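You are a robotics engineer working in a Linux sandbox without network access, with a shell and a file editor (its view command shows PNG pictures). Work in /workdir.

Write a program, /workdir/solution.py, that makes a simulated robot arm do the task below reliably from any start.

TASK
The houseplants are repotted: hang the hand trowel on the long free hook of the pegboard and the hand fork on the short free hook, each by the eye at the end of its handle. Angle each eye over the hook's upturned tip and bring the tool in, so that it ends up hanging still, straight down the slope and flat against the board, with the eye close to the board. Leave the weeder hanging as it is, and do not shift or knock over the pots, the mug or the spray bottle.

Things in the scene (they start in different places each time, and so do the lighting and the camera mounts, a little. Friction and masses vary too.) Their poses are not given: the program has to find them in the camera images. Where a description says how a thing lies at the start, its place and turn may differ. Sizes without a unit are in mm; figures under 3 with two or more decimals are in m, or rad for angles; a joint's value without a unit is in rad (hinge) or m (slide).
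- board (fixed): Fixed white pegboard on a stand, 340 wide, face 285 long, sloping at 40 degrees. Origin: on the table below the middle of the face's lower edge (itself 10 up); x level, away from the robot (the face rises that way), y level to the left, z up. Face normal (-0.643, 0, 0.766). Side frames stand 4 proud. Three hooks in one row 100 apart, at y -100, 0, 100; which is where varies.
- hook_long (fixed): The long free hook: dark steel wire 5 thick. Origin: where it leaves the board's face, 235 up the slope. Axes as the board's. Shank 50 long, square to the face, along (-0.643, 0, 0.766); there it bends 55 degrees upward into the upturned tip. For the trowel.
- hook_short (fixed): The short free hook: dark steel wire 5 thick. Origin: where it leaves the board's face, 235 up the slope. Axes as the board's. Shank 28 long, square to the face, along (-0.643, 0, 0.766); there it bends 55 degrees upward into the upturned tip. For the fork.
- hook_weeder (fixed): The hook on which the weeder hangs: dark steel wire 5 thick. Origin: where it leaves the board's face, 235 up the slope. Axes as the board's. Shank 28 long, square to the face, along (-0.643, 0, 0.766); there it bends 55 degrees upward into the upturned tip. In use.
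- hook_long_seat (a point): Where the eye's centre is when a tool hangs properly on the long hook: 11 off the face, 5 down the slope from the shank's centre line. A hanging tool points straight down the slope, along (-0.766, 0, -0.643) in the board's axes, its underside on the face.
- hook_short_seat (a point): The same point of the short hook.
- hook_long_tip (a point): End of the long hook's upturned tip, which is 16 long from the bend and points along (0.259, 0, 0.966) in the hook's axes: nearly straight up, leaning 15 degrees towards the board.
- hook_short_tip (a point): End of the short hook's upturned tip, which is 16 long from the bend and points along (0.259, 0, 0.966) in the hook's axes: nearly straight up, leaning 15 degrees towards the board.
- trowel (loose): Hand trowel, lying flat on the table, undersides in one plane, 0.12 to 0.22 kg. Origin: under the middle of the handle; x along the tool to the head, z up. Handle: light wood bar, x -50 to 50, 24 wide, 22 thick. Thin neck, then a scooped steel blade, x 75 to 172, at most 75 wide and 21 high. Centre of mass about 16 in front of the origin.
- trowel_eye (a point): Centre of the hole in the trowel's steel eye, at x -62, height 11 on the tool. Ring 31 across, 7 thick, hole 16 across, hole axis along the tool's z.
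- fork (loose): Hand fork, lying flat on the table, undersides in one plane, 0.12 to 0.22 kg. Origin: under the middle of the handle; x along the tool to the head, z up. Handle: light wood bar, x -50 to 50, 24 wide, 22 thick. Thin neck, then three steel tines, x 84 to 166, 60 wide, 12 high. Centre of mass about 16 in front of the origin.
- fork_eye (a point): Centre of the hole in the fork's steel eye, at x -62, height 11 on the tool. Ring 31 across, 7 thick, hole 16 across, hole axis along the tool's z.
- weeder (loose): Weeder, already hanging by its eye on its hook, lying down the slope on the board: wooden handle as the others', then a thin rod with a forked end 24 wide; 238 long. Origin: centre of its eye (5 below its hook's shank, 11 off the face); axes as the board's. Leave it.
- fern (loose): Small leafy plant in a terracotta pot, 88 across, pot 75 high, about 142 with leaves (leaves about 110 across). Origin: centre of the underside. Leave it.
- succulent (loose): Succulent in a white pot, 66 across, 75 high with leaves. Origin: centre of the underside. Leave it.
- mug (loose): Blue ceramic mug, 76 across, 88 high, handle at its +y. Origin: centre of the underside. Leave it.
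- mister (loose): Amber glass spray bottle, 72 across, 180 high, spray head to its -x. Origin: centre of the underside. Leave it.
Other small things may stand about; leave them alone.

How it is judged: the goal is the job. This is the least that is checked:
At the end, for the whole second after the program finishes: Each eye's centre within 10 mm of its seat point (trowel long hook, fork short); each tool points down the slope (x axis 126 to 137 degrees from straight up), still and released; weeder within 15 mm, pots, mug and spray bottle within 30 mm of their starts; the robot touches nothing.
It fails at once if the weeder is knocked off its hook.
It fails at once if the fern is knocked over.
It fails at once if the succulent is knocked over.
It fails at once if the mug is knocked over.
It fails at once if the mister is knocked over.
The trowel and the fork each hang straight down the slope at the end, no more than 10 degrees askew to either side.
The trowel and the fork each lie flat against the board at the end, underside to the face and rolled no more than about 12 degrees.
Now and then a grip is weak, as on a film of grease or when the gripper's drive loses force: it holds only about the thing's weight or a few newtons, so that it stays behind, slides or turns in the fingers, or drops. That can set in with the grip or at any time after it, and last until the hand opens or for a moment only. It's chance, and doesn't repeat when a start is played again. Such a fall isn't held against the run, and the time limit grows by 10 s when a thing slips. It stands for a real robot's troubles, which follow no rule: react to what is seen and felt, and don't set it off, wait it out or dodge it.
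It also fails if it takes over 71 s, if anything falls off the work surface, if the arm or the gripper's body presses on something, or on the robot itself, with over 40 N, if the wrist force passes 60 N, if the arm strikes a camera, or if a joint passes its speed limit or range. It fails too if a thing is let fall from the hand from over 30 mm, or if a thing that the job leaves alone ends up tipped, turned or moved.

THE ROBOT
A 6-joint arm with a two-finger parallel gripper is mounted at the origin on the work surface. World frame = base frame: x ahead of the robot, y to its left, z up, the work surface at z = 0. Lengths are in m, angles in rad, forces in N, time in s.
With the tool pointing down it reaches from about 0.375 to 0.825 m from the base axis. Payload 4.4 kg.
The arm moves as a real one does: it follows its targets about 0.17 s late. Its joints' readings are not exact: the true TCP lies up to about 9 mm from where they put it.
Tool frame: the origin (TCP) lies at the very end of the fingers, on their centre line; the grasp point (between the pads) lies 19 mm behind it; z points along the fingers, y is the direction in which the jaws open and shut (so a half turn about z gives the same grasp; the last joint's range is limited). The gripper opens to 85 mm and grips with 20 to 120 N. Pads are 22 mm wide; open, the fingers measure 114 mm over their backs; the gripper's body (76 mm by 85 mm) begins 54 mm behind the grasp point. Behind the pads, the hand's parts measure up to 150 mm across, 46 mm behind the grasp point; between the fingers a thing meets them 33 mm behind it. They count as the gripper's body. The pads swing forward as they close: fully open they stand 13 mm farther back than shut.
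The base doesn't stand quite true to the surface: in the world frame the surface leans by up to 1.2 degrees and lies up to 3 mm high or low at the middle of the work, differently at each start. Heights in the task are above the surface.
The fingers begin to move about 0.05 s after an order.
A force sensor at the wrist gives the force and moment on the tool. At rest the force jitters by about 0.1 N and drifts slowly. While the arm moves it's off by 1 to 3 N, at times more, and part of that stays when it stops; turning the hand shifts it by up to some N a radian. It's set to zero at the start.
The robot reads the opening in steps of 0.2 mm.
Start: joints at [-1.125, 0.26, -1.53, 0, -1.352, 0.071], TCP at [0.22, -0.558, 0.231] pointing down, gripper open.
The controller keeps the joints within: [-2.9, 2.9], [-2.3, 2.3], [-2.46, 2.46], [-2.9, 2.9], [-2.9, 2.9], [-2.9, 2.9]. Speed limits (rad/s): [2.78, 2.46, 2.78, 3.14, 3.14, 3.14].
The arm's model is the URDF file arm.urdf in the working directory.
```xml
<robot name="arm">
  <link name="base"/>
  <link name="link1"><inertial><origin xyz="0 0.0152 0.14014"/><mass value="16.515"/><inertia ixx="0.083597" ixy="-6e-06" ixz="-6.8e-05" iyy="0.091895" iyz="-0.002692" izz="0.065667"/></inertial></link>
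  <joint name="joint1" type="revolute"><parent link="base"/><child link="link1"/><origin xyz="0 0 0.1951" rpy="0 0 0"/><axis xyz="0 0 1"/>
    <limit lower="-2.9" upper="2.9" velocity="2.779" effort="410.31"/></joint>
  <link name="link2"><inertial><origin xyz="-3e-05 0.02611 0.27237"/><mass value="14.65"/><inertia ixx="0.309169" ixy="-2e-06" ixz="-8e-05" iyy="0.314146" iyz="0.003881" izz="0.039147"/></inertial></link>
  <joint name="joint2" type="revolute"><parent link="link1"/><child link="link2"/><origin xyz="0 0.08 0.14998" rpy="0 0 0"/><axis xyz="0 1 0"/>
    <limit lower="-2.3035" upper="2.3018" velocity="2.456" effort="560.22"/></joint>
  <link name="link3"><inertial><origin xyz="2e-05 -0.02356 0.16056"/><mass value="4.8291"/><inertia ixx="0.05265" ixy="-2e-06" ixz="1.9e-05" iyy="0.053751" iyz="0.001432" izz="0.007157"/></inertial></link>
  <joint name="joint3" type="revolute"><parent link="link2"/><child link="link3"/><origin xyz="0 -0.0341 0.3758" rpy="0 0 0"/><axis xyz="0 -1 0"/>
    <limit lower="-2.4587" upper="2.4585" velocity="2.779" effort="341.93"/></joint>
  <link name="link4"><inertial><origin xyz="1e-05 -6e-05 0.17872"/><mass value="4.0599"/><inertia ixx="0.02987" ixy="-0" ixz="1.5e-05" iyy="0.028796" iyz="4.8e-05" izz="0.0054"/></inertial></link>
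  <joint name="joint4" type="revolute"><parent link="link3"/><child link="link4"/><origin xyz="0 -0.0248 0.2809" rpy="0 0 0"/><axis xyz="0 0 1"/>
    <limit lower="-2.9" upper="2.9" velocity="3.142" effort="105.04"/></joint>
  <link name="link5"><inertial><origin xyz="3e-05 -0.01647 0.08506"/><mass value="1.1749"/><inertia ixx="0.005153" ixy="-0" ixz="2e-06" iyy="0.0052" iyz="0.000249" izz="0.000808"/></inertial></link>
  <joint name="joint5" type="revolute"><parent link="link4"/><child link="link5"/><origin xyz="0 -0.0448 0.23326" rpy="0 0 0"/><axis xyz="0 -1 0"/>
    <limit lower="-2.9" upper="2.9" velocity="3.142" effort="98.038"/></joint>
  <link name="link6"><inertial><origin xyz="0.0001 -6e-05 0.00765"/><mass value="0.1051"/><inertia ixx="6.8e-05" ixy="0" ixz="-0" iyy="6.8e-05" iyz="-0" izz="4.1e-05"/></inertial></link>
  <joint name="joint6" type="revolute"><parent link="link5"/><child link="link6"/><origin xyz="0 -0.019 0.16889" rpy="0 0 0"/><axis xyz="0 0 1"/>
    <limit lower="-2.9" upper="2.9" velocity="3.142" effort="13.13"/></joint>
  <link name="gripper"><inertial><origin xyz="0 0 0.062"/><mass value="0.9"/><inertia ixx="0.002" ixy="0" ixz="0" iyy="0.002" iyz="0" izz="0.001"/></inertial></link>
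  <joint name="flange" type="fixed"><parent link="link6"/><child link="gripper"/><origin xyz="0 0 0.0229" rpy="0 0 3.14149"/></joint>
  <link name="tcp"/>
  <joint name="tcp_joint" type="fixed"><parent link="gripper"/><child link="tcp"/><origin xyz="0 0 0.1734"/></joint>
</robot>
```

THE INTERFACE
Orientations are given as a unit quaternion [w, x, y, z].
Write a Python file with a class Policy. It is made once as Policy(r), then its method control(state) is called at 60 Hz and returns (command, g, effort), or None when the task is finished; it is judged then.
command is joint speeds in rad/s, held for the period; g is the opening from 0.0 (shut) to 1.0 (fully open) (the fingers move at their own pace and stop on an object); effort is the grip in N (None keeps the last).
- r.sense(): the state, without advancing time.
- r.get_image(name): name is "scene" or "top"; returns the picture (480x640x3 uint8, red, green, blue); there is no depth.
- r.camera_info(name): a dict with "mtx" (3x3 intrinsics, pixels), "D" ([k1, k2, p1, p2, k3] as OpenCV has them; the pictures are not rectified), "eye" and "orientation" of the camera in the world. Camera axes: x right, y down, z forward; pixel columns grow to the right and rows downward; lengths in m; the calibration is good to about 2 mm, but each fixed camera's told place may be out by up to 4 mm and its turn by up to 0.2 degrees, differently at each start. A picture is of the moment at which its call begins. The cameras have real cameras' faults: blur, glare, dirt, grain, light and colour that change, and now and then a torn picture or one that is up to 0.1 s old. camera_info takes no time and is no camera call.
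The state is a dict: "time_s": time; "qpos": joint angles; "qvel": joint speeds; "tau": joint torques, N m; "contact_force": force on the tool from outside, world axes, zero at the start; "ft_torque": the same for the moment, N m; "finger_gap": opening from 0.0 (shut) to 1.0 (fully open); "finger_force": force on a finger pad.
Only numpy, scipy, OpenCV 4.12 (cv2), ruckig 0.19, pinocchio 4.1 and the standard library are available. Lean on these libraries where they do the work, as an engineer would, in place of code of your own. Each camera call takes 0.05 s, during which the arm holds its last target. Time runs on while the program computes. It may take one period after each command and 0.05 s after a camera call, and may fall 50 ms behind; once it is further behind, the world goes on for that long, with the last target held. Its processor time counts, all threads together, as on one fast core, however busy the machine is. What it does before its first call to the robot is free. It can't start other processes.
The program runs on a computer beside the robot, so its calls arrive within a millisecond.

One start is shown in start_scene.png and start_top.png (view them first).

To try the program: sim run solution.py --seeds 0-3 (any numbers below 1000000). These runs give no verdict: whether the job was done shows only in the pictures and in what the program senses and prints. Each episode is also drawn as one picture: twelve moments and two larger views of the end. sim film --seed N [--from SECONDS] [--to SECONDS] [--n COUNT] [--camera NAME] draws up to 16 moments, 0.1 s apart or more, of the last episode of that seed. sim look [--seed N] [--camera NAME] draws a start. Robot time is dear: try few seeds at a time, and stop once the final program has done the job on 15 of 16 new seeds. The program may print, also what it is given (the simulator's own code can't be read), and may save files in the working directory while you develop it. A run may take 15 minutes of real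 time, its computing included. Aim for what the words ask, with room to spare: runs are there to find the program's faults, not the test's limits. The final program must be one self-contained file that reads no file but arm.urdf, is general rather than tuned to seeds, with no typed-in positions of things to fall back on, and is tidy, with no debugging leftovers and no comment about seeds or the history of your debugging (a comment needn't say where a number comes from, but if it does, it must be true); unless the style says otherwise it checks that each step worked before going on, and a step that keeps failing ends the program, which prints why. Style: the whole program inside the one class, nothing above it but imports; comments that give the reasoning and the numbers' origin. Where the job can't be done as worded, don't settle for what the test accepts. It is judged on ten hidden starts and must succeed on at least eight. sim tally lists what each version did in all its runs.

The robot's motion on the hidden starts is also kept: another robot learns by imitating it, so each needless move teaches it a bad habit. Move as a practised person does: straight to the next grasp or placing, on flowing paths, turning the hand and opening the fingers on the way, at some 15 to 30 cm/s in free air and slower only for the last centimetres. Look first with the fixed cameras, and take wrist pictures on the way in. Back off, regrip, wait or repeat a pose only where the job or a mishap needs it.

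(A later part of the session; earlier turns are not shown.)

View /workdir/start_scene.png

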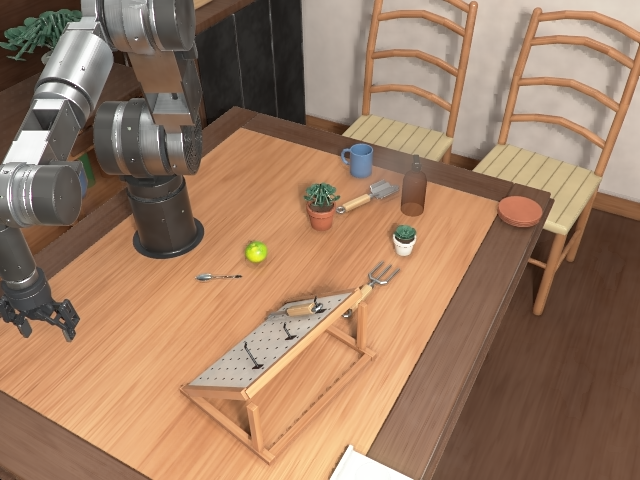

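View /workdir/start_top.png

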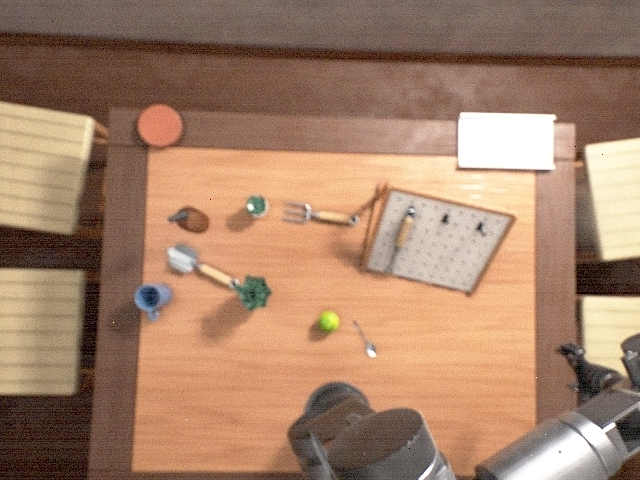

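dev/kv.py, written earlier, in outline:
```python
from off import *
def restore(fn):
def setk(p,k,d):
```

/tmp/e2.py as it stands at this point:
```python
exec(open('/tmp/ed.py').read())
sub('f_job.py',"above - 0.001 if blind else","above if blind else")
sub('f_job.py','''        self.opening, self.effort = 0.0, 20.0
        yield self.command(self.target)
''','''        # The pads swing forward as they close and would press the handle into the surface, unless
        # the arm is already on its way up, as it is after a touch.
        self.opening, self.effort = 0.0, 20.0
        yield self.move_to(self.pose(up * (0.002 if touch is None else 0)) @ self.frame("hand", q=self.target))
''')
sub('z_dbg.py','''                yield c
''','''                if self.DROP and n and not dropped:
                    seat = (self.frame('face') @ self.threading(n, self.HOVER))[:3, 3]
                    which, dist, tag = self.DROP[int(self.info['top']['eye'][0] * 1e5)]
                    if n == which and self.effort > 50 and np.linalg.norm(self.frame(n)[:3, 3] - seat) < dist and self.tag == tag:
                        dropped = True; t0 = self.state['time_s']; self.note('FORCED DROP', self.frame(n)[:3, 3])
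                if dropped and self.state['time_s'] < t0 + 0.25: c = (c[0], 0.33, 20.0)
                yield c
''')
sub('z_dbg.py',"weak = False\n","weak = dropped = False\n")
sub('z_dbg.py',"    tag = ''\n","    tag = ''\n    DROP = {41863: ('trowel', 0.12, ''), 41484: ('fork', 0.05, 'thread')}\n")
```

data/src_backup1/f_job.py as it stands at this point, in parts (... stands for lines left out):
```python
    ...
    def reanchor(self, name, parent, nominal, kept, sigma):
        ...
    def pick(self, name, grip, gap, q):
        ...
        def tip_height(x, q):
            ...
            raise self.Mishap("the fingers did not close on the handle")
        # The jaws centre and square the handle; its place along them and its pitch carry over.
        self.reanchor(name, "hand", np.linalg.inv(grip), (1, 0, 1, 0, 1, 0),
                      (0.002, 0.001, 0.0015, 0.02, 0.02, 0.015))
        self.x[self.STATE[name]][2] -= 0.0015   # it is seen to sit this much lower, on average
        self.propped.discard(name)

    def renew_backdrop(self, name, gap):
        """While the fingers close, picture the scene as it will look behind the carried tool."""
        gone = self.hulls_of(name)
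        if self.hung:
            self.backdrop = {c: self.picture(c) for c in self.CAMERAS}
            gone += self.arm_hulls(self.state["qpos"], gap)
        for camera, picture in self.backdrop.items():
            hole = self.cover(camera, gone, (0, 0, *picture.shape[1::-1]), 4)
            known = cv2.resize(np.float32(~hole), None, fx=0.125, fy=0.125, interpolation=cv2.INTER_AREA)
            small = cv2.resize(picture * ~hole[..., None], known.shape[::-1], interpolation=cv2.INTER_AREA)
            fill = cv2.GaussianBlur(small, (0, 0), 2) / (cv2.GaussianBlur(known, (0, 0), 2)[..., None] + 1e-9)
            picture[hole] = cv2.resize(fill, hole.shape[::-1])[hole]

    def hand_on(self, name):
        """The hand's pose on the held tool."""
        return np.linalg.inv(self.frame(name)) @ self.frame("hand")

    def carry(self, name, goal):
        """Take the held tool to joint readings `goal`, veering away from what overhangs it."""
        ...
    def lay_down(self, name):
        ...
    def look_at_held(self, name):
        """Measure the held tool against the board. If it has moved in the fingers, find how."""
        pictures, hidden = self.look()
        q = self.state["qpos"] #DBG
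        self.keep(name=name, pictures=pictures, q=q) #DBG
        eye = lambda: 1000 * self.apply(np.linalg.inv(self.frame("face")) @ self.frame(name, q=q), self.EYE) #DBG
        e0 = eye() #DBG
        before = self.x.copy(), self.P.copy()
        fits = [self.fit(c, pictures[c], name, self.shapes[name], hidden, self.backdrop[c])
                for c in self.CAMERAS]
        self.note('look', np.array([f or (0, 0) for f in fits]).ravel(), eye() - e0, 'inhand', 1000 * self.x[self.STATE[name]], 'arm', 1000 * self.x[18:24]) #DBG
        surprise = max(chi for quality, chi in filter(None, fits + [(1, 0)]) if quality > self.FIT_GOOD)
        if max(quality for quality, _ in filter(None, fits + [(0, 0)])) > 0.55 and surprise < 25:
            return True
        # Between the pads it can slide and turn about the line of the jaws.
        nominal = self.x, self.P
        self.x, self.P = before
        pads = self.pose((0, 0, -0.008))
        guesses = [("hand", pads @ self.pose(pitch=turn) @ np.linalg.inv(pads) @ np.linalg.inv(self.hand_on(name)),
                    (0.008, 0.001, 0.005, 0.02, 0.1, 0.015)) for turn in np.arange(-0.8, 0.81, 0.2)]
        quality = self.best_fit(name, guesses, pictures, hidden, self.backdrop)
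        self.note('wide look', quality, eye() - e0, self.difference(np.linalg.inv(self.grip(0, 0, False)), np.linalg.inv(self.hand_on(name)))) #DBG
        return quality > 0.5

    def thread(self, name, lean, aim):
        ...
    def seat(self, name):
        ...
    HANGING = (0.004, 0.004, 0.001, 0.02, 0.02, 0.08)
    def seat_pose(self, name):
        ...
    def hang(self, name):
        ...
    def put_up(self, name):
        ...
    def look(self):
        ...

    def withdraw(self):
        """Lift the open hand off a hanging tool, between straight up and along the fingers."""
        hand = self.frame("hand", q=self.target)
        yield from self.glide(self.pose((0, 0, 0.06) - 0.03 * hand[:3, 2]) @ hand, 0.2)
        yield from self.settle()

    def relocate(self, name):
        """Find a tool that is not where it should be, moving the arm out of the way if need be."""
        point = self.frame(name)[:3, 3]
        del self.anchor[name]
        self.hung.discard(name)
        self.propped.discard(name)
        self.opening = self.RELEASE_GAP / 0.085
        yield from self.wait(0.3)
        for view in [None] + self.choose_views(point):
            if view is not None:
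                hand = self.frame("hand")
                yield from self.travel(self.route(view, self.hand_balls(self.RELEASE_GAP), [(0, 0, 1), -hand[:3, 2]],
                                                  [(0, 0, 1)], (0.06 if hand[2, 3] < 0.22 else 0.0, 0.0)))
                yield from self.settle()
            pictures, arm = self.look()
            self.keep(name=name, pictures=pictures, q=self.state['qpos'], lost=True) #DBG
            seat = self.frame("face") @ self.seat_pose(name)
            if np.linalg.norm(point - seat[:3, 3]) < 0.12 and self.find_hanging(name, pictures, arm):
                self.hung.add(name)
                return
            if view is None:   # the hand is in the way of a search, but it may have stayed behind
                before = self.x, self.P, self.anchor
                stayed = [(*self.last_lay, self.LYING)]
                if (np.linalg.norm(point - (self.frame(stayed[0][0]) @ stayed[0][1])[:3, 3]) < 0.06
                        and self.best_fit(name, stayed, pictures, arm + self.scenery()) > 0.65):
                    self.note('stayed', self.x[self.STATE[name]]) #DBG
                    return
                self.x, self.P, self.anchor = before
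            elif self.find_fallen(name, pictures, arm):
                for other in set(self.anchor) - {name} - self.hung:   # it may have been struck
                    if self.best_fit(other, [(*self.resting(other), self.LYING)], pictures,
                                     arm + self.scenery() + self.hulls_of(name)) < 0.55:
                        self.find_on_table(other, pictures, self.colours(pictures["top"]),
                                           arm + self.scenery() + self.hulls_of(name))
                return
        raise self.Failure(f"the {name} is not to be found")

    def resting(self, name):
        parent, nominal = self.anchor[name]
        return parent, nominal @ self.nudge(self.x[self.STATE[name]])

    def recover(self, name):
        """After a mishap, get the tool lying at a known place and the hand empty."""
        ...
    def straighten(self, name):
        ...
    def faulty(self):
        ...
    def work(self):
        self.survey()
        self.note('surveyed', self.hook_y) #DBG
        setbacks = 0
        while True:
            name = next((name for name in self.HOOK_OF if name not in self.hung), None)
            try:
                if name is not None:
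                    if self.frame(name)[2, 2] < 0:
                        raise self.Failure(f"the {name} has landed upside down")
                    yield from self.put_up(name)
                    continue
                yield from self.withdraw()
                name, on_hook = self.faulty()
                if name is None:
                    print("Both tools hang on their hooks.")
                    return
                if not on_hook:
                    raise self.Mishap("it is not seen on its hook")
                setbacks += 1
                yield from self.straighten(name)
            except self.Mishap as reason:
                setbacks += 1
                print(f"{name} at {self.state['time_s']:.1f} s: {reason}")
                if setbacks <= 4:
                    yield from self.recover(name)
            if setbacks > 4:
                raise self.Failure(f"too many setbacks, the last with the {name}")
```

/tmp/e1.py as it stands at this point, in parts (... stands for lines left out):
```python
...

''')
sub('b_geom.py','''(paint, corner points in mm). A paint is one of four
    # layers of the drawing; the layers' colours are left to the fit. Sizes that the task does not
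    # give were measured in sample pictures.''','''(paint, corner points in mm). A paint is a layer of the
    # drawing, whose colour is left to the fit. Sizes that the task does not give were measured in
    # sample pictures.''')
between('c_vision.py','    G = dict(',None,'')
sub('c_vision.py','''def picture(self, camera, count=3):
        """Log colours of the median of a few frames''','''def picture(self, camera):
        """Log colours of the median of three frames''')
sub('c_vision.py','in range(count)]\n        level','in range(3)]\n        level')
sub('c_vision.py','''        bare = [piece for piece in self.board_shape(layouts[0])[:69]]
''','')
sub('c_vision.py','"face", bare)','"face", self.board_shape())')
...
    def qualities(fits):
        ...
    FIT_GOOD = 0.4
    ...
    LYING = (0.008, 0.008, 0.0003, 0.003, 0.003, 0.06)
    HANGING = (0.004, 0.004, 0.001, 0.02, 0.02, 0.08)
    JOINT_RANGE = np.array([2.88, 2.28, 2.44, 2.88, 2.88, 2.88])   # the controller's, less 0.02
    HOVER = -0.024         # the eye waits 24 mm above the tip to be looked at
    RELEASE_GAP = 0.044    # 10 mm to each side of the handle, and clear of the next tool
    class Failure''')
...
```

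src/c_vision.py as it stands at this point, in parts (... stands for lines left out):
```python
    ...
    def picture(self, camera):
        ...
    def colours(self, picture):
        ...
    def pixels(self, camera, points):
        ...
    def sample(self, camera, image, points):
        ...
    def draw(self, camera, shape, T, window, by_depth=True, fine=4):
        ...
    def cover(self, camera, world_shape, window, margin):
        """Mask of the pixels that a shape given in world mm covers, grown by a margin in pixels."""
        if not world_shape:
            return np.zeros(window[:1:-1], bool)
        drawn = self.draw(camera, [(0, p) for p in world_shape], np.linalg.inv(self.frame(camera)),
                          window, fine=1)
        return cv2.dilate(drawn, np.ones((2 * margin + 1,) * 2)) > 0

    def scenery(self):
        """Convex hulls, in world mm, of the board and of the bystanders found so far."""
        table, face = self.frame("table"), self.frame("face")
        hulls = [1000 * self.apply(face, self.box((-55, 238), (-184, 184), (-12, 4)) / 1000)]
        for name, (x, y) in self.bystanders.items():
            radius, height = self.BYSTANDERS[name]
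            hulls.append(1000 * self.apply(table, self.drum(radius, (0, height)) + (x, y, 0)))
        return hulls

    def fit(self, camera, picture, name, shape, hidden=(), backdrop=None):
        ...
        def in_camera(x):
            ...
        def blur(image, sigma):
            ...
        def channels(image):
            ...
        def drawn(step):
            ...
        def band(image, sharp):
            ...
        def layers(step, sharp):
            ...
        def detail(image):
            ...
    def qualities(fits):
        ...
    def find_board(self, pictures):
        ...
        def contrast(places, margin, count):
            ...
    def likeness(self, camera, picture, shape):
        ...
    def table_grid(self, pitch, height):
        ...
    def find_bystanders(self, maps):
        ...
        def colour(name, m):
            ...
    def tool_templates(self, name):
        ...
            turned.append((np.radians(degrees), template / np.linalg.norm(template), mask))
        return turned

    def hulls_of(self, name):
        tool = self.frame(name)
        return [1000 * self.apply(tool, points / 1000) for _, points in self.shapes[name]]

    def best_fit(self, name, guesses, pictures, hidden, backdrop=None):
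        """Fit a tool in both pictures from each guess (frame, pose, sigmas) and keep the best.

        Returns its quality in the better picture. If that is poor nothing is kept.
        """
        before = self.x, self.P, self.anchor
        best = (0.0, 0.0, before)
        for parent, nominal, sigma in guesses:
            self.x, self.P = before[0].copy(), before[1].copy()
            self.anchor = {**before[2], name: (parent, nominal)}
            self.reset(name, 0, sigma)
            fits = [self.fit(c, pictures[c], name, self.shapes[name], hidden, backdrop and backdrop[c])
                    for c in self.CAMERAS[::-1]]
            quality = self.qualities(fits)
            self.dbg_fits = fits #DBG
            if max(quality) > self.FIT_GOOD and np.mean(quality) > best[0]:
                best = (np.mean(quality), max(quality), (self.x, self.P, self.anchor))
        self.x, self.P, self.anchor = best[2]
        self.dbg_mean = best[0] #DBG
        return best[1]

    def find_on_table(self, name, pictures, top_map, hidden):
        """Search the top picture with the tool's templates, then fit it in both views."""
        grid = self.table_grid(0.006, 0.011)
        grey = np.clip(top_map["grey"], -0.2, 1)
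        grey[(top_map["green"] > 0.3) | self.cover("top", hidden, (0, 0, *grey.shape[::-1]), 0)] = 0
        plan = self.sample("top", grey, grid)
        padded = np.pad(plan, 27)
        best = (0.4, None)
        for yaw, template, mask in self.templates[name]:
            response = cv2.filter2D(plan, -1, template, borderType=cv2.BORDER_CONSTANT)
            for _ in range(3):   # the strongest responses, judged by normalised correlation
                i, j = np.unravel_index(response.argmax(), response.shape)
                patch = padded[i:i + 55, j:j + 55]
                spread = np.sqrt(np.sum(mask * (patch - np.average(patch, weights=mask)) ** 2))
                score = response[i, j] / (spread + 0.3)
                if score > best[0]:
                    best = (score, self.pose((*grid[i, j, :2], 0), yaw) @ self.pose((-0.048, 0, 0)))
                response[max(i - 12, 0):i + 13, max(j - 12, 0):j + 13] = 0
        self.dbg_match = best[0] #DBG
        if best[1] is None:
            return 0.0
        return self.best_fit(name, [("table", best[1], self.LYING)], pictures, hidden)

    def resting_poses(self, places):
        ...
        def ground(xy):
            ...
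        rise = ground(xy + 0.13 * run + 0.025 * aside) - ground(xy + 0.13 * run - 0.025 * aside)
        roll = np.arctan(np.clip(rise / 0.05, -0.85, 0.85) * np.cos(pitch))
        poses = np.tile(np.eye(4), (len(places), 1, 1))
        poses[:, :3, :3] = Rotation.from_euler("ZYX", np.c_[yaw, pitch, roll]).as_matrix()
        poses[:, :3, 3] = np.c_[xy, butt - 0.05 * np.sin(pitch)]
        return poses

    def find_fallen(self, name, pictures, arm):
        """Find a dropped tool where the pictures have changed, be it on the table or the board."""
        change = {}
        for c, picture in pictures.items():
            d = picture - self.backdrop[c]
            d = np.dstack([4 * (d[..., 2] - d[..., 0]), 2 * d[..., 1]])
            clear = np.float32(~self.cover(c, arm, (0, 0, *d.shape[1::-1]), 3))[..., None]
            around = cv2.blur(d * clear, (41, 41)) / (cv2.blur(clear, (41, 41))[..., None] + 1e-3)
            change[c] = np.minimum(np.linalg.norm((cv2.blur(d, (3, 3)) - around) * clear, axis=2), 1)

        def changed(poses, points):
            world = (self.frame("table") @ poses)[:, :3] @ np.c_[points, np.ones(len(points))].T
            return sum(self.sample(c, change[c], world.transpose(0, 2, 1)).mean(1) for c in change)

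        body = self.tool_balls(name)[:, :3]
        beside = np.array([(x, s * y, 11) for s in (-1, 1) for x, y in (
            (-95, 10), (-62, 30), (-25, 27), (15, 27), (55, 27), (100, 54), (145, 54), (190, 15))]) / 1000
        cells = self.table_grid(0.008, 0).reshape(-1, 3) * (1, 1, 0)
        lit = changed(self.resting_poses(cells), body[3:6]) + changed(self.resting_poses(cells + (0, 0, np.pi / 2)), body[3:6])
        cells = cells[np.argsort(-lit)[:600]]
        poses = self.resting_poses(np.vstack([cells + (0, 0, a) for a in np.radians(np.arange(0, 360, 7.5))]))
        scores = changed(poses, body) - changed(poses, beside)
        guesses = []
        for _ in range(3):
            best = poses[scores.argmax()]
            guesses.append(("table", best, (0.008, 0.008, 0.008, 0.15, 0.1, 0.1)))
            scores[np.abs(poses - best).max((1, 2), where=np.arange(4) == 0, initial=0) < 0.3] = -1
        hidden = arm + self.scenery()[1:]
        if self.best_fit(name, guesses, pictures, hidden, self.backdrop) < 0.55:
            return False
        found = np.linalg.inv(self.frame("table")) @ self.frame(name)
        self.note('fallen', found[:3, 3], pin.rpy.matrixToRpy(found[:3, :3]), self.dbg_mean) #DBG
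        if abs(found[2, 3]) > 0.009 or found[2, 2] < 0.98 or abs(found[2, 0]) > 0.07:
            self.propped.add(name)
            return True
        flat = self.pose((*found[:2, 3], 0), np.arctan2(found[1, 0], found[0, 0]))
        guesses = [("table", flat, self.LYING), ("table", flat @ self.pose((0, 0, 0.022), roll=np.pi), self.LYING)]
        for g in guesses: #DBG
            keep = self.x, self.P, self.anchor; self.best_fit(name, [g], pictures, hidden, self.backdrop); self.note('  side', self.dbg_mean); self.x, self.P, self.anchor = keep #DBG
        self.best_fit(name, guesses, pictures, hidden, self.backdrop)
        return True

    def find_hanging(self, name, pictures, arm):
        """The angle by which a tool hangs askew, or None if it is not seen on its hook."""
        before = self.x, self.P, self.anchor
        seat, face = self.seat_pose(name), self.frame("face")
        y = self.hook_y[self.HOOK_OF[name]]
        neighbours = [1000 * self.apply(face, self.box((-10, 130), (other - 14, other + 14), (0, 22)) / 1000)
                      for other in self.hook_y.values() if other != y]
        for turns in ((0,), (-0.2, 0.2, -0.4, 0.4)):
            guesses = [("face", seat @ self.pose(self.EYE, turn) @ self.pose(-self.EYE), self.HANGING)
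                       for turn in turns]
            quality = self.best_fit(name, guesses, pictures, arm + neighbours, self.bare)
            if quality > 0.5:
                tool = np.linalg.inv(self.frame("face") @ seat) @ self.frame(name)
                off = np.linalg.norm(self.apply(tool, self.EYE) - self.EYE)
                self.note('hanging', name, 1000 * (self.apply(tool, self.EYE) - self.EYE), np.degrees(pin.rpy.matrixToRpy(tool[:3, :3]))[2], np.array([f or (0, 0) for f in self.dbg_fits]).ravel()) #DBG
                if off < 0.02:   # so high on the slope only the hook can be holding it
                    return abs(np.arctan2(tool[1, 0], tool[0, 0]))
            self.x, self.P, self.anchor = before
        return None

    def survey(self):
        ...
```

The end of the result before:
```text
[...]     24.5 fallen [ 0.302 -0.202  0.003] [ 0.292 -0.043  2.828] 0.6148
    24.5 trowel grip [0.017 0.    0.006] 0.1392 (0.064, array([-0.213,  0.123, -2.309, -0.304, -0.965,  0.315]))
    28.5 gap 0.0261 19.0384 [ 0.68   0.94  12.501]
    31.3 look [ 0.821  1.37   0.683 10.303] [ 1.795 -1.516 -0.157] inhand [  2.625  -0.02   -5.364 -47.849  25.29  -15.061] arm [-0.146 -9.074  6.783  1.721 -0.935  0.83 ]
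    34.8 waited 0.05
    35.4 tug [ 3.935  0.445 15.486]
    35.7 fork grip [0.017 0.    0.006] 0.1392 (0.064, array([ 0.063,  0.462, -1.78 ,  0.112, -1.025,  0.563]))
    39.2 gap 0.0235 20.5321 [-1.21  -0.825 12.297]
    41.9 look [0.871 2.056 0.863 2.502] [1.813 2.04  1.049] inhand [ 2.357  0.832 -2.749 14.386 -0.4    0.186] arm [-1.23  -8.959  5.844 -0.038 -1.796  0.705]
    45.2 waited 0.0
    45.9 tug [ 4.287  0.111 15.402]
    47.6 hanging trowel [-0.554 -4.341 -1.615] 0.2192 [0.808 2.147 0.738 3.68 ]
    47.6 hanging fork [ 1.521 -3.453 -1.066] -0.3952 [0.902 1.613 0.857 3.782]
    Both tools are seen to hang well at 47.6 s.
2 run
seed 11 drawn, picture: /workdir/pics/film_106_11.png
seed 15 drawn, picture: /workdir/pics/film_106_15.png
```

```bash
cd /workdir; export OMP_NUM_THREADS=1; python3 - <<'EOF'
import pickle,numpy as np
np.set_printoptions(precision=2,suppress=True,linewidth=200)
for f,t0,t1 in ((41484,22.6,23.5),(41863,10.0,10.8),(44365,22.4,23.3)):
    d=pickle.load(open(f'data/run_{f}.pkl','rb'))
    L=d['L'];print([(k.get('final'),k.get('lost')) for k in d['kept']])
    for l in L[::2]:
        if t0<l['time_s']<t1: print('%.2f'%l['time_s'],l['hand'][:3,3]*1000,'%.1f'%(85*l['finger_gap']),'%.1f'%l['finger_force'],np.array(l['contact_force']),np.array(l['ft_torque']))
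EOF
python3 - <<'EOF'
import sys;sys.path.insert(0,'dev')
from kv import *
d,p=restore('data/run_41484.pkl');rows=[]
for k in d['kept'][1:]:
    pics=setk(p,k,d);rows.append(show(p,pics,np.array((.42,.6,0))))
cv2.imwrite('pics/z.png',np.vstack(rows))
EOF
```

View /workdir/pics/film_106_11.png

View /workdir/pics/z.png

```text
[(None, None), (None, True), (None, True)]
22.70 [436.57 418.62   2.58] 23.5 19.7 [1.21 0.61 6.13] [ 0.09 -0.12  0.02]
22.81 [436.57 418.62   2.57] 23.5 20.4 [ 1.15  1.32 10.63] [ 0.27 -0.17 -0.  ]
22.84 [436.57 418.62   2.57] 23.5 20.4 [ 0.9   1.32 10.3 ] [ 0.28 -0.15  0.01]
22.88 [436.57 418.62   2.57] 23.5 20.4 [ 1.14  1.23 10.52] [ 0.29 -0.16  0.01]
22.91 [436.5  418.55   2.48] 23.5 20.7 [ 0.1  -0.06 -0.23] [-0.01 -0.01 -0.  ]
22.94 [436.5  418.54   2.48] 23.5 20.9 [0.12 0.32 0.49] [ 0.07 -0.02  0.01]
22.98 [436.5  418.55   2.49] 23.8 8.4 [ 0.16  0.03 -0.29] [ 0.  0. -0.]
23.01 [436.31 418.34   2.5 ] 23.8 7.2 [0.56 0.82 0.16] [ 0.09 -0.06  0.  ]
23.04 [435.48 417.4    2.64] 23.8 6.7 [-0.43  1.01 -0.94] [ 0.04 -0.03  0.  ]
23.07 [434.44 416.23   3.44] 23.8 6.5 [ 0.   -0.02 -1.81] [ 0.03 -0.01 -0.01]
23.11 [433.51 415.2    5.33] 23.8 6.1 [ 0.59  0.4  -2.42] [ 0.04 -0.03 -0.  ]
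23.14 [432.7  414.24   8.52] 23.8 5.4 [ 0.29  0.93 -2.08] [ 0.06 -0.01  0.  ]
23.18 [432.11 413.13  13.11] 23.8 4.4 [-0.87  1.36 -2.11] [ 0.04 -0.   -0.01]
23.21 [431.88 411.98  19.08] 23.6 1.2 [-0.68 -0.   -1.81] [ 0.08 -0.03 -0.  ]
23.24 [431.96 410.84  26.23] 18.7 0.0 [ 0.27 -0.82 -1.86] [0.02 0.   0.  ]
23.27 [432.3  409.77  34.28] 13.3 0.0 [ 1.02 -1.46 -0.27] [ 0.02  0.01 -0.01]
23.31 [432.79 408.73  42.95] 8.1 0.0 [ 0.8   0.71 -0.11] [ 0.01 -0.01  0.  ]
23.34 [433.37 407.75  51.99] 2.8 0.0 [1.02 1.38 1.15] [ 0.01 -0.    0.01]
23.38 [433.98 406.75  61.15] 0.3 0.0 [1.57 0.14 0.6 ] [ 0.01 -0.02  0.01]
23.41 [434.51 405.71  70.12] 0.0 0.0 [ 0.25  0.59 -0.06] [ 0.02 -0.01 -0.01]
23.44 [434.93 404.59  78.58] 0.0 0.0 [0.91 0.93 1.14] [-0. -0.  0.]
23.48 [435.27 403.55  86.32] 0.0 0.0 [0.69 0.17 0.86] [-0.01 -0.01  0.01]
[(None, True), (None, True), (None, True), (None, True), (None, None), (None, None), (True, None)]
10.03 [441.58 432.48  10.54] 23.5 10.6 [ 0.1   0.11 11.29] [ 0.34  0.1  -0.  ]
10.15 [441.58 432.47  10.6 ] 23.5 20.7 [-0.04  0.54  2.69] [ 0.07 -0.14  0.01]
10.18 [441.58 432.48  10.61] 23.5 20.7 [0.32 0.56 2.73] [ 0.08 -0.13 -0.  ]
10.22 [441.59 432.47  10.61] 23.5 20.7 [0.13 0.62 2.75] [ 0.07 -0.12 -0.01]
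10.25 [441.59 432.47  10.61] 23.5 20.6 [0.25 0.59 2.03] [ 0.1  -0.18  0.02]
10.28 [441.3  432.22  10.61] 23.5 20.3 [-0.34  0.27 -0.04] [ 0.03 -0.18  0.  ]
10.32 [440.96 431.92  10.66] 23.5 20.1 [-0.44 -0.04 -1.82] [-0.02 -0.16  0.  ]
10.35 [440.66 431.68  10.87] 23.5 20.0 [-0.42  0.2  -2.05] [-0.01 -0.16  0.  ]
10.38 [440.29 431.38  11.42] 23.5 19.7 [-0.6   0.31 -2.13] [-0.   -0.16 -0.01]
10.42 [439.8  430.99  12.57] 23.5 18.9 [-0.39  0.69 -2.28] [ 0.01 -0.15 -0.02]
10.45 [439.46 430.3   14.55] 23.5 17.7 [-0.69  0.03 -1.91] [ 0.04 -0.13 -0.  ]
10.48 [439.61 429.12  17.56] 23.5 15.8 [-0.99  0.55 -1.89] [ 0.07 -0.1  -0.01]
10.52 [440.36 427.44  21.73] 23.5 12.9 [-1.44 -0.41 -0.02] [ 0.06 -0.08 -0.02]
10.55 [441.89 425.17  27.07] 23.5 5.4 [-1.56  2.01 -0.68] [ 0.11 -0.1  -0.02]
10.58 [444.08 422.38  33.48] 18.7 0.0 [-0.81  1.01  0.1 ] [-0.   -0.12 -0.01]
10.62 [446.58 419.4   40.77] 13.3 0.0 [-0.98  0.07 -1.45] [-0.01 -0.1  -0.01]
10.65 [449.04 416.43  48.59] 8.1 0.0 [-1.35  1.69 -0.93] [-0.03 -0.13  0.01]
10.68 [451.33 413.45  56.65] 2.8 0.0 [-0.05  0.55 -0.56] [-0.03 -0.13  0.01]
10.72 [453.37 410.4   64.7 ] 0.3 0.0 [0.46 0.16 0.33] [-0.02 -0.11  0.  ]
10.75 [455.18 407.31  72.51] 0.0 0.0 [-0.21 -0.21  0.41] [-0.04 -0.1  -0.  ]
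10.78 [456.88 404.39  79.96] 0.0 0.0 [-0.17 -0.04  0.31] [-0.05 -0.09  0.01]
[(None, None), (None, True), (None, True), (None, None), (True, None)]
22.48 [471.31 123.66   6.62] 23.5 11.6 [ 2.74 -3.46 12.73] [-0.39 -0.44  0.07]
22.60 [471.42 123.57   6.68] 23.5 20.8 [-0.25  2.44  8.86] [ 0.5   0.   -0.04]
22.63 [471.41 123.57   6.68] 23.5 20.8 [-0.17  2.71  9.  ] [ 0.5   0.02 -0.03]
22.67 [471.42 123.57   6.68] 23.5 20.8 [-0.24  2.19  8.91] [ 0.52  0.01 -0.04]
22.70 [471.35 123.54   6.64] 23.5 20.0 [-0.18 -0.68  0.52] [-0.07 -0.05 -0.  ]
22.73 [471.36 123.53   6.63] 23.5 19.8 [-0.35 -0.26  0.  ] [ 0.05 -0.02 -0.  ]
22.77 [471.36 123.54   6.63] 23.6 16.1 [-0.02 -0.5  -0.94] [-0.01 -0.03 -0.01]
22.80 [471.36 123.54   6.64] 23.6 10.7 [-0.46 -0.24 -1.24] [ 0.01  0.02 -0.01]
22.83 [471.49 123.59   6.86] 23.6 9.6 [-0.81 -0.71 -1.08] [-0.    0.03 -0.01]
22.87 [471.16 123.46   7.57] 23.6 9.4 [ 0.86 -0.17 -1.9 ] [ 0.03 -0.13 -0.01]
22.90 [469.5  122.88   9.04] 23.6 9.0 [-0.35  0.74 -2.  ] [ 0.03 -0.08 -0.01]
22.93 [467.44 122.01  11.47] 23.6 8.3 [-1.72  1.47 -3.41] [ 0.03 -0.03 -0.  ]
22.97 [465.69 120.87  14.96] 23.6 7.2 [-0.16  1.53 -3.39] [ 0.03 -0.01  0.  ]
23.00 [464.7  119.59  19.6 ] 23.6 5.3 [-0.36  1.65 -1.51] [ 0.06  0.06 -0.02]
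23.03 [464.55 118.3   25.45] 22.1 0.0 [-1.28 -1.03 -1.26] [ 0.01  0.04 -0.01]
23.07 [465.17 117.08  32.39] 16.7 0.0 [-0.26 -2.58  0.94] [-0.    0.01 -0.01]
23.10 [466.38 115.94  40.17] 11.3 0.0 [-1.19 -1.84  2.06] [ 0.01 -0.   -0.02]
23.13 [468.01 114.9   48.54] 6.0 0.0 [-2.13 -2.97  0.23] [-0.   -0.02 -0.01]
23.17 [469.83 113.89  57.23] 1.1 0.0 [-2.89 -2.41  0.94] [ 0.01 -0.02 -0.01]
23.20 [471.67 112.9   66.  ] 0.2 0.0 [-2.33 -2.69 -0.78] [ 0.   -0.02 -0.01]
23.23 [473.46 111.92  74.57] 0.0 0.0 [-2.08 -0.83 -0.71] [ 0.01 -0.02 -0.  ]
23.27 [475.21 111.02  82.67] 0.0 0.0 [-0.46 -1.34  0.87] [-0.02 -0.02 -0.01]
```

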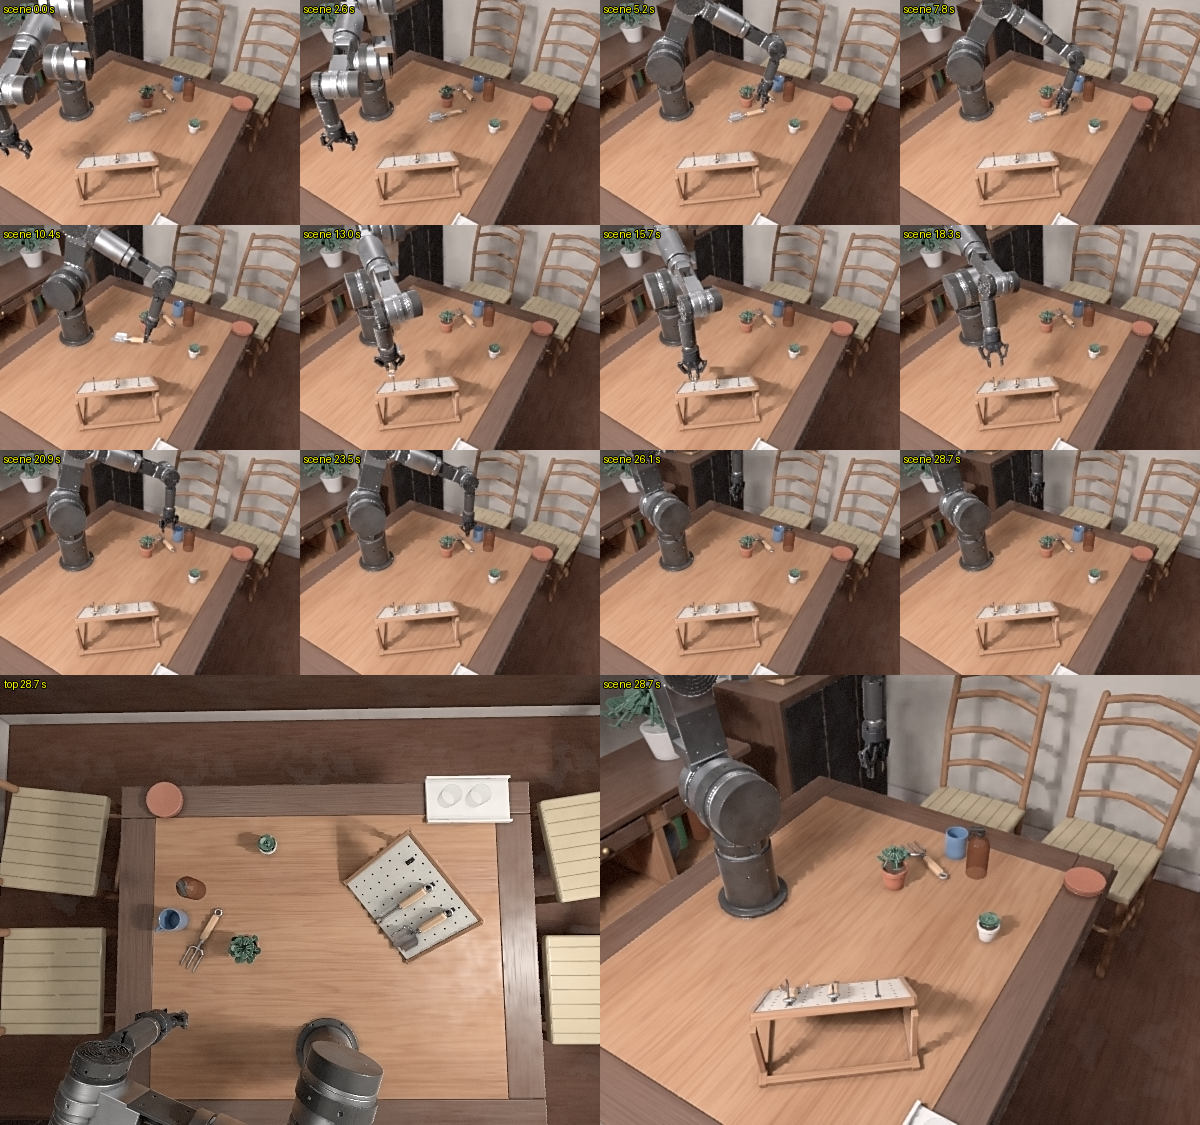

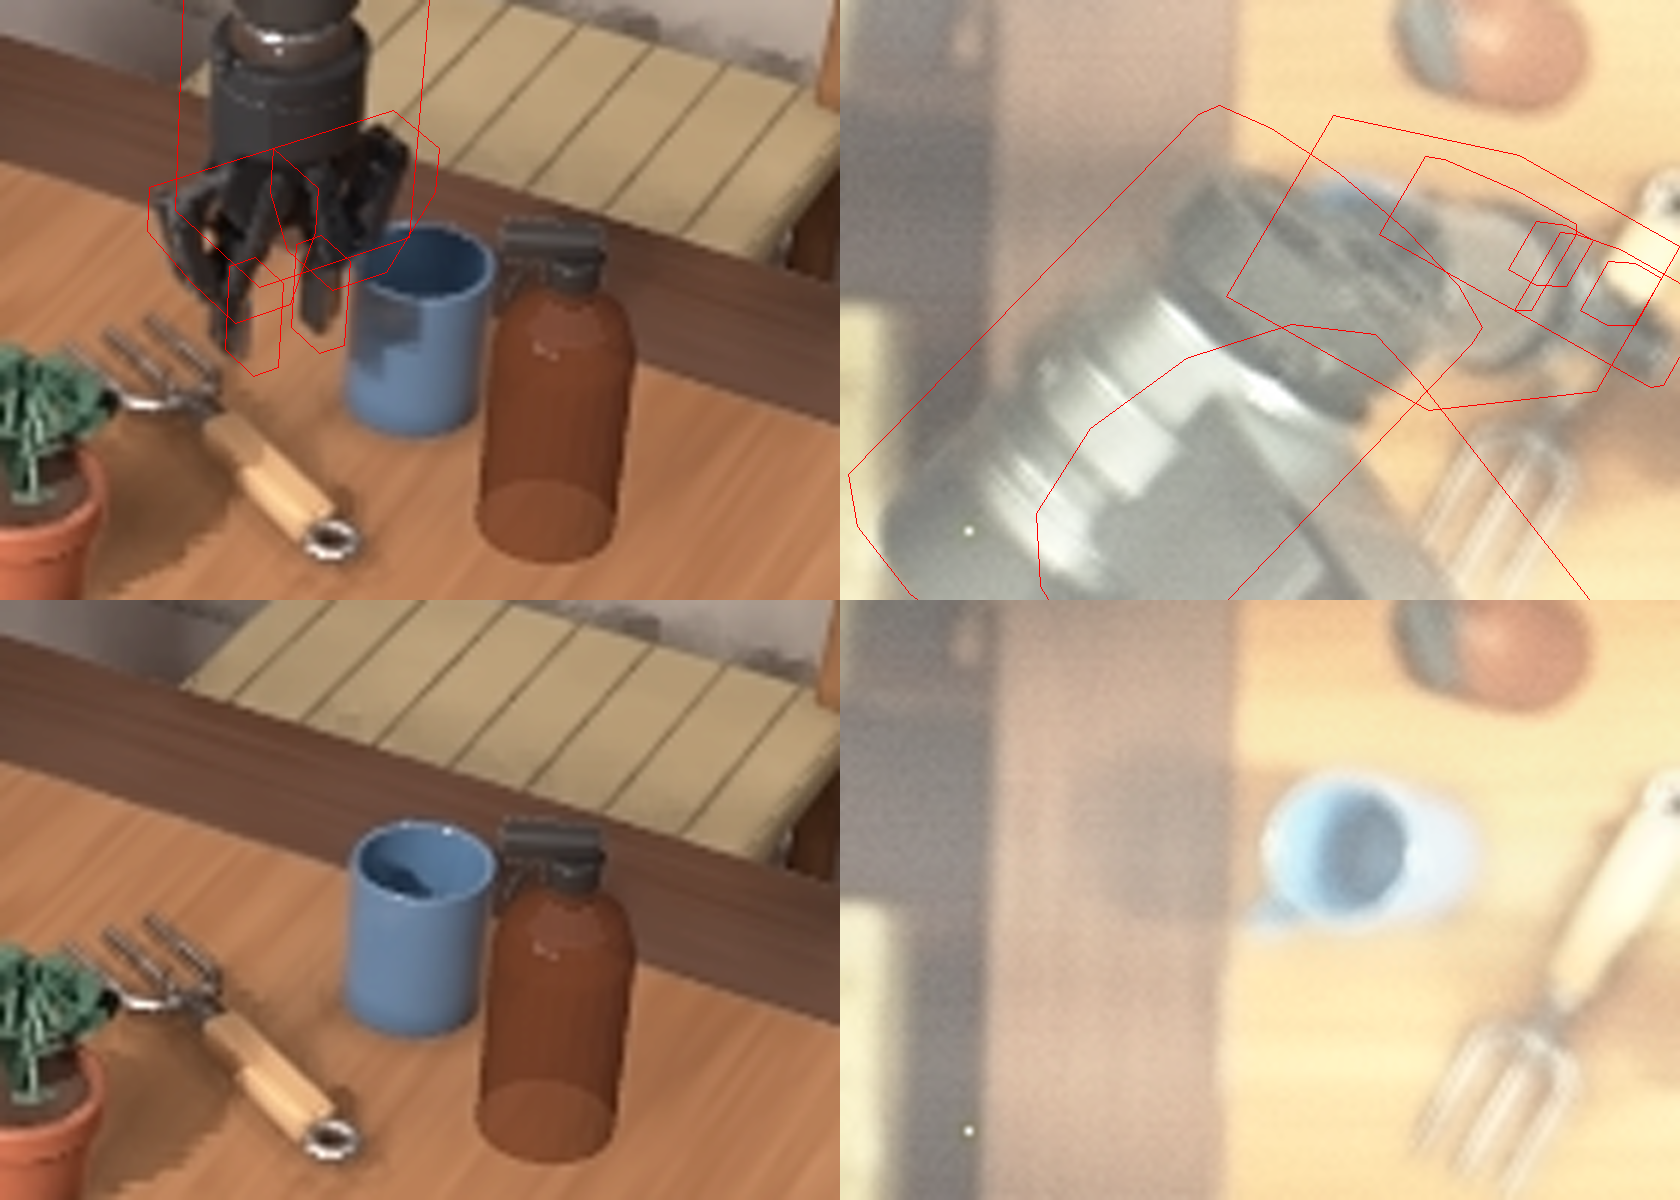

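```bash
cd /workdir; cat > /tmp/e3.py <<'EOF'
exec(open('/tmp/ed.py').read())
between('f_job.py','    def renew_backdrop','    def hand_on','''    def renew_backdrop(self, name, gap):
        """While the fingers close, picture the scene as it will look behind the carried tool."""
        backdrop = {}
        for camera, picture in self.backdrop.items():
            if self.hung:   # what the arm hides now is taken from the older picture
                arm = self.arm_hulls(self.state["qpos"], gap)
                picture = picture + self.paint_out(camera, self.picture(camera) - picture, arm)
            backdrop[camera] = self.paint_out(camera, picture, self.hulls_of(name))
        self.backdrop = backdrop

''')
sub('c_vision.py','''    def scenery(self):''','''    def paint_out(self, camera, image, hulls):
        """The image with what the hulls cover filled in smoothly from around them."""
        hole = self.cover(camera, hulls, (0, 0, *image.shape[1::-1]), 4)[..., None]
        small = cv2.resize(np.dstack([image, np.ones_like(image[..., 0])]) * ~hole, None,
                           fx=0.125, fy=0.125, interpolation=cv2.INTER_AREA)
        small = cv2.GaussianBlur(small, (0, 0), 2) + 1e-3 * cv2.GaussianBlur(small, (0, 0), 8)
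        fill = cv2.resize(small[..., :3] / (small[..., 3:] + 1e-9), image.shape[1::-1])
        return np.where(hole, fill, image)

    def scenery(self):''')
between('c_vision.py','    def best_fit','    def find_on_table','''    def best_fit(self, name, guesses, pictures, hidden, backdrop=None, least=FIT_GOOD):
        """Fit a tool in both pictures from each guess (frame, pose, sigmas) and keep the best.

        A guess counts if its quality is at least `least` in one of the pictures. Returns the best
        one's mean quality, or zero if none counts; then the filter stays as it was.
        """
        before = self.x, self.P, self.anchor
        best = (0.0, before)
        for parent, nominal, sigma in guesses:
            self.x, self.P = before[0].copy(), before[1].copy()
            self.anchor = {**before[2], name: (parent, nominal)}
            self.reset(name, 0, sigma)
            quality = self.qualities([
                self.fit(c, pictures[c], name, self.shapes[name], hidden, backdrop and backdrop[c])
                for c in self.CAMERAS[::-1]])
            self.dbg_q = getattr(self, 'dbg_q', [])[-3:] + [np.round(quality, 2).tolist()] #DBG
            if max(quality) > least and np.mean(quality) > best[0]:
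                best = (np.mean(quality), (self.x, self.P, self.anchor))
        self.x, self.P, self.anchor = best[1]
        return best[0]

''')
between('c_vision.py','''        hidden = arm + self.scenery()[1:]''','    def find_hanging','''        hidden = arm + self.scenery()[1:]
        if not self.best_fit(name, guesses, pictures, hidden, self.backdrop, least):
            self.note('not fallen', self.dbg_q) #DBG
            return False
        found = np.linalg.inv(self.frame("table")) @ self.frame(name)
        self.note('fallen', found[:3, 3], pin.rpy.matrixToRpy(found[:3, :3]), self.dbg_q) #DBG
        if abs(found[2, 3]) > 0.009 or found[2, 2] < 0.98 or abs(found[2, 0]) > 0.07:
            self.propped.add(name)
            return True
        flat = self.pose((*found[:2, 3], 0), np.arctan2(found[1, 0], found[0, 0]))
        overturned = flat @ self.pose((0, 0, 0.022), roll=np.pi)
        wrong, right = [self.best_fit(name, [("table", T, self.LYING)], pictures, hidden, self.backdrop)
                        for T in (overturned, flat)]
        self.note('  sides', wrong, right) #DBG
        if wrong > max(right + 0.1, 0.65):
            raise self.Failure(f"the {name} has landed upside down and cannot be turned over")
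        return right > 0

''')
sub('c_vision.py','def find_fallen(self, name, pictures, arm):','def find_fallen(self, name, pictures, arm, least):')
sub('c_vision.py','''            quality = self.best_fit(name, guesses, pictures, arm + neighbours, self.bare)
            if quality > 0.5:
''','''            if self.best_fit(name, guesses, pictures, arm + neighbours, self.bare, 0.5):
''')
sub('c_vision.py',"np.array([f or (0, 0) for f in self.dbg_fits]).ravel())","self.dbg_q[-1])")
sub('f_job.py','''        quality = self.best_fit(name, guesses, pictures, hidden, self.backdrop)
''','''        quality = self.best_fit(name, guesses, pictures, hidden, self.backdrop, 0.5)
''')
sub('f_job.py','return quality > 0.5','return quality > 0')
sub('f_job.py','''        if self.frame(name)[2, 2] < 0:
            raise self.Failure(f"the {name} has landed upside down")
''','')
between('f_job.py','    def relocate','    def resting','''    def relocate(self, name):
        """Find a tool that is not where it should be, moving the arm out of the way if need be."""
        if name in self.anchor:
            self.lost_at = self.frame(name)[:3, 3]
            del self.anchor[name]
        self.hung.discard(name)
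        self.propped.discard(name)
        self.opening = self.RELEASE_GAP / 0.085
        yield from self.wait(0.3)
        seat = self.frame("face") @ self.seat_pose(name)
        near_hook = np.linalg.norm(self.lost_at - seat[:3, 3]) < 0.12
        # The fewer views are left, the poorer a match will do.
        for view, least in zip([None] + self.choose_views(self.lost_at), (0.7, 0.62, 0.52)):
            if view is not None:
                hand = self.frame("hand")
                yield from self.travel(self.route(
                    view, self.hand_balls(self.RELEASE_GAP), [(0, 0, 1), -hand[:3, 2]], [(0, 0, 1)],
                    (0.06 if hand[2, 3] < 0.22 else 0.0, 0.0)))
                yield from self.settle()
            pictures, arm = self.look()
            self.keep(name=name, pictures=pictures, q=self.state['qpos'], lost=True) #DBG
            if near_hook and self.find_hanging(name, pictures, arm) is not None:
                self.hung.add(name)
                return
            # Most often it has simply stayed behind.
            if self.best_fit(name, [(*self.last_lay, self.LYING)], pictures, arm + self.scenery(), None, least):
                self.note('stayed', self.x[self.STATE[name]], self.dbg_q[-1]) #DBG
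                return
            self.note('not stayed', self.dbg_q[-1]) #DBG
            if view is not None and self.find_fallen(name, pictures, arm, least):
                hidden = arm + self.scenery() + self.hulls_of(name)
                for other in set(self.anchor) - {name} - self.hung:   # it may have been struck
                    if not self.best_fit(other, [(*self.resting(other), self.LYING)], pictures, hidden, None, 0.55):
                        self.find_on_table(other, pictures, self.colours(pictures["top"]), hidden)
                return
        raise self.Failure(f"the {name} is not to be found")

''')
EOF
python3 /tmp/e3.py; export OMP_NUM_THREADS=1; cat src/[a-z]_*.py > dev/dbg.py; python3 - <<'EOF'
import sys;sys.path.insert(0,'dev')
from kv import *
np.set_printoptions(precision=3,suppress=True)
for f,lay in ((41484,None),(41863,(.456,.422,3.053)),(44365,(.457,.107,.865))):
    d,p=restore(f'data/run_{f}.pkl')
    for k in d['kept']:
        if not k.get('lost'): continue
        pics=setk(p,k,d);n=k['name'];arm=p.arm_hulls(k['q'],.044)
        if lay is None:
            k0=d['kept'][0]; T=k0['anchor'][n][1]
        else: T=p.pose((*lay[:2],0),lay[2])
        print(f,k['t'],p.best_fit(n,[('table',T,p.LYING)],pics,arm+p.scenery()),p.dbg_q[-1],p.x[p.STATE[n]])
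EOF
```

```text
41484 24.0917 0.7658761626490871 [0.77] [-0.002  0.009 -0.    -0.     0.    -0.004]
41484 26.4083 0.7632977026728848 [0.79, 0.74] [-0.001  0.009 -0.    -0.     0.    -0.002]
41863 11.4333 0.8873788159373168 [0.89] [ 0.    -0.001  0.    -0.001  0.     0.011]
41863 14.0333 0.856853078012451 [0.85, 0.87] [ 0.001 -0.     0.    -0.001 -0.002  0.019]
41863 22.5583 0.0 [0.06, 0.04] [ 0.002  0.    -0.004  0.    -0.002  0.   ]
41863 24.525 0.0 [0.03, 0.01] [ 0.002  0.    -0.004  0.    -0.002  0.   ]
44365 23.9 0.7716989299410052 [0.77] [ 0.003  0.005 -0.     0.    -0.001 -0.023]
44365 26.3167 0.8133436373355963 [0.81, 0.81] [ 0.001  0.002  0.     0.     0.    -0.006]
```

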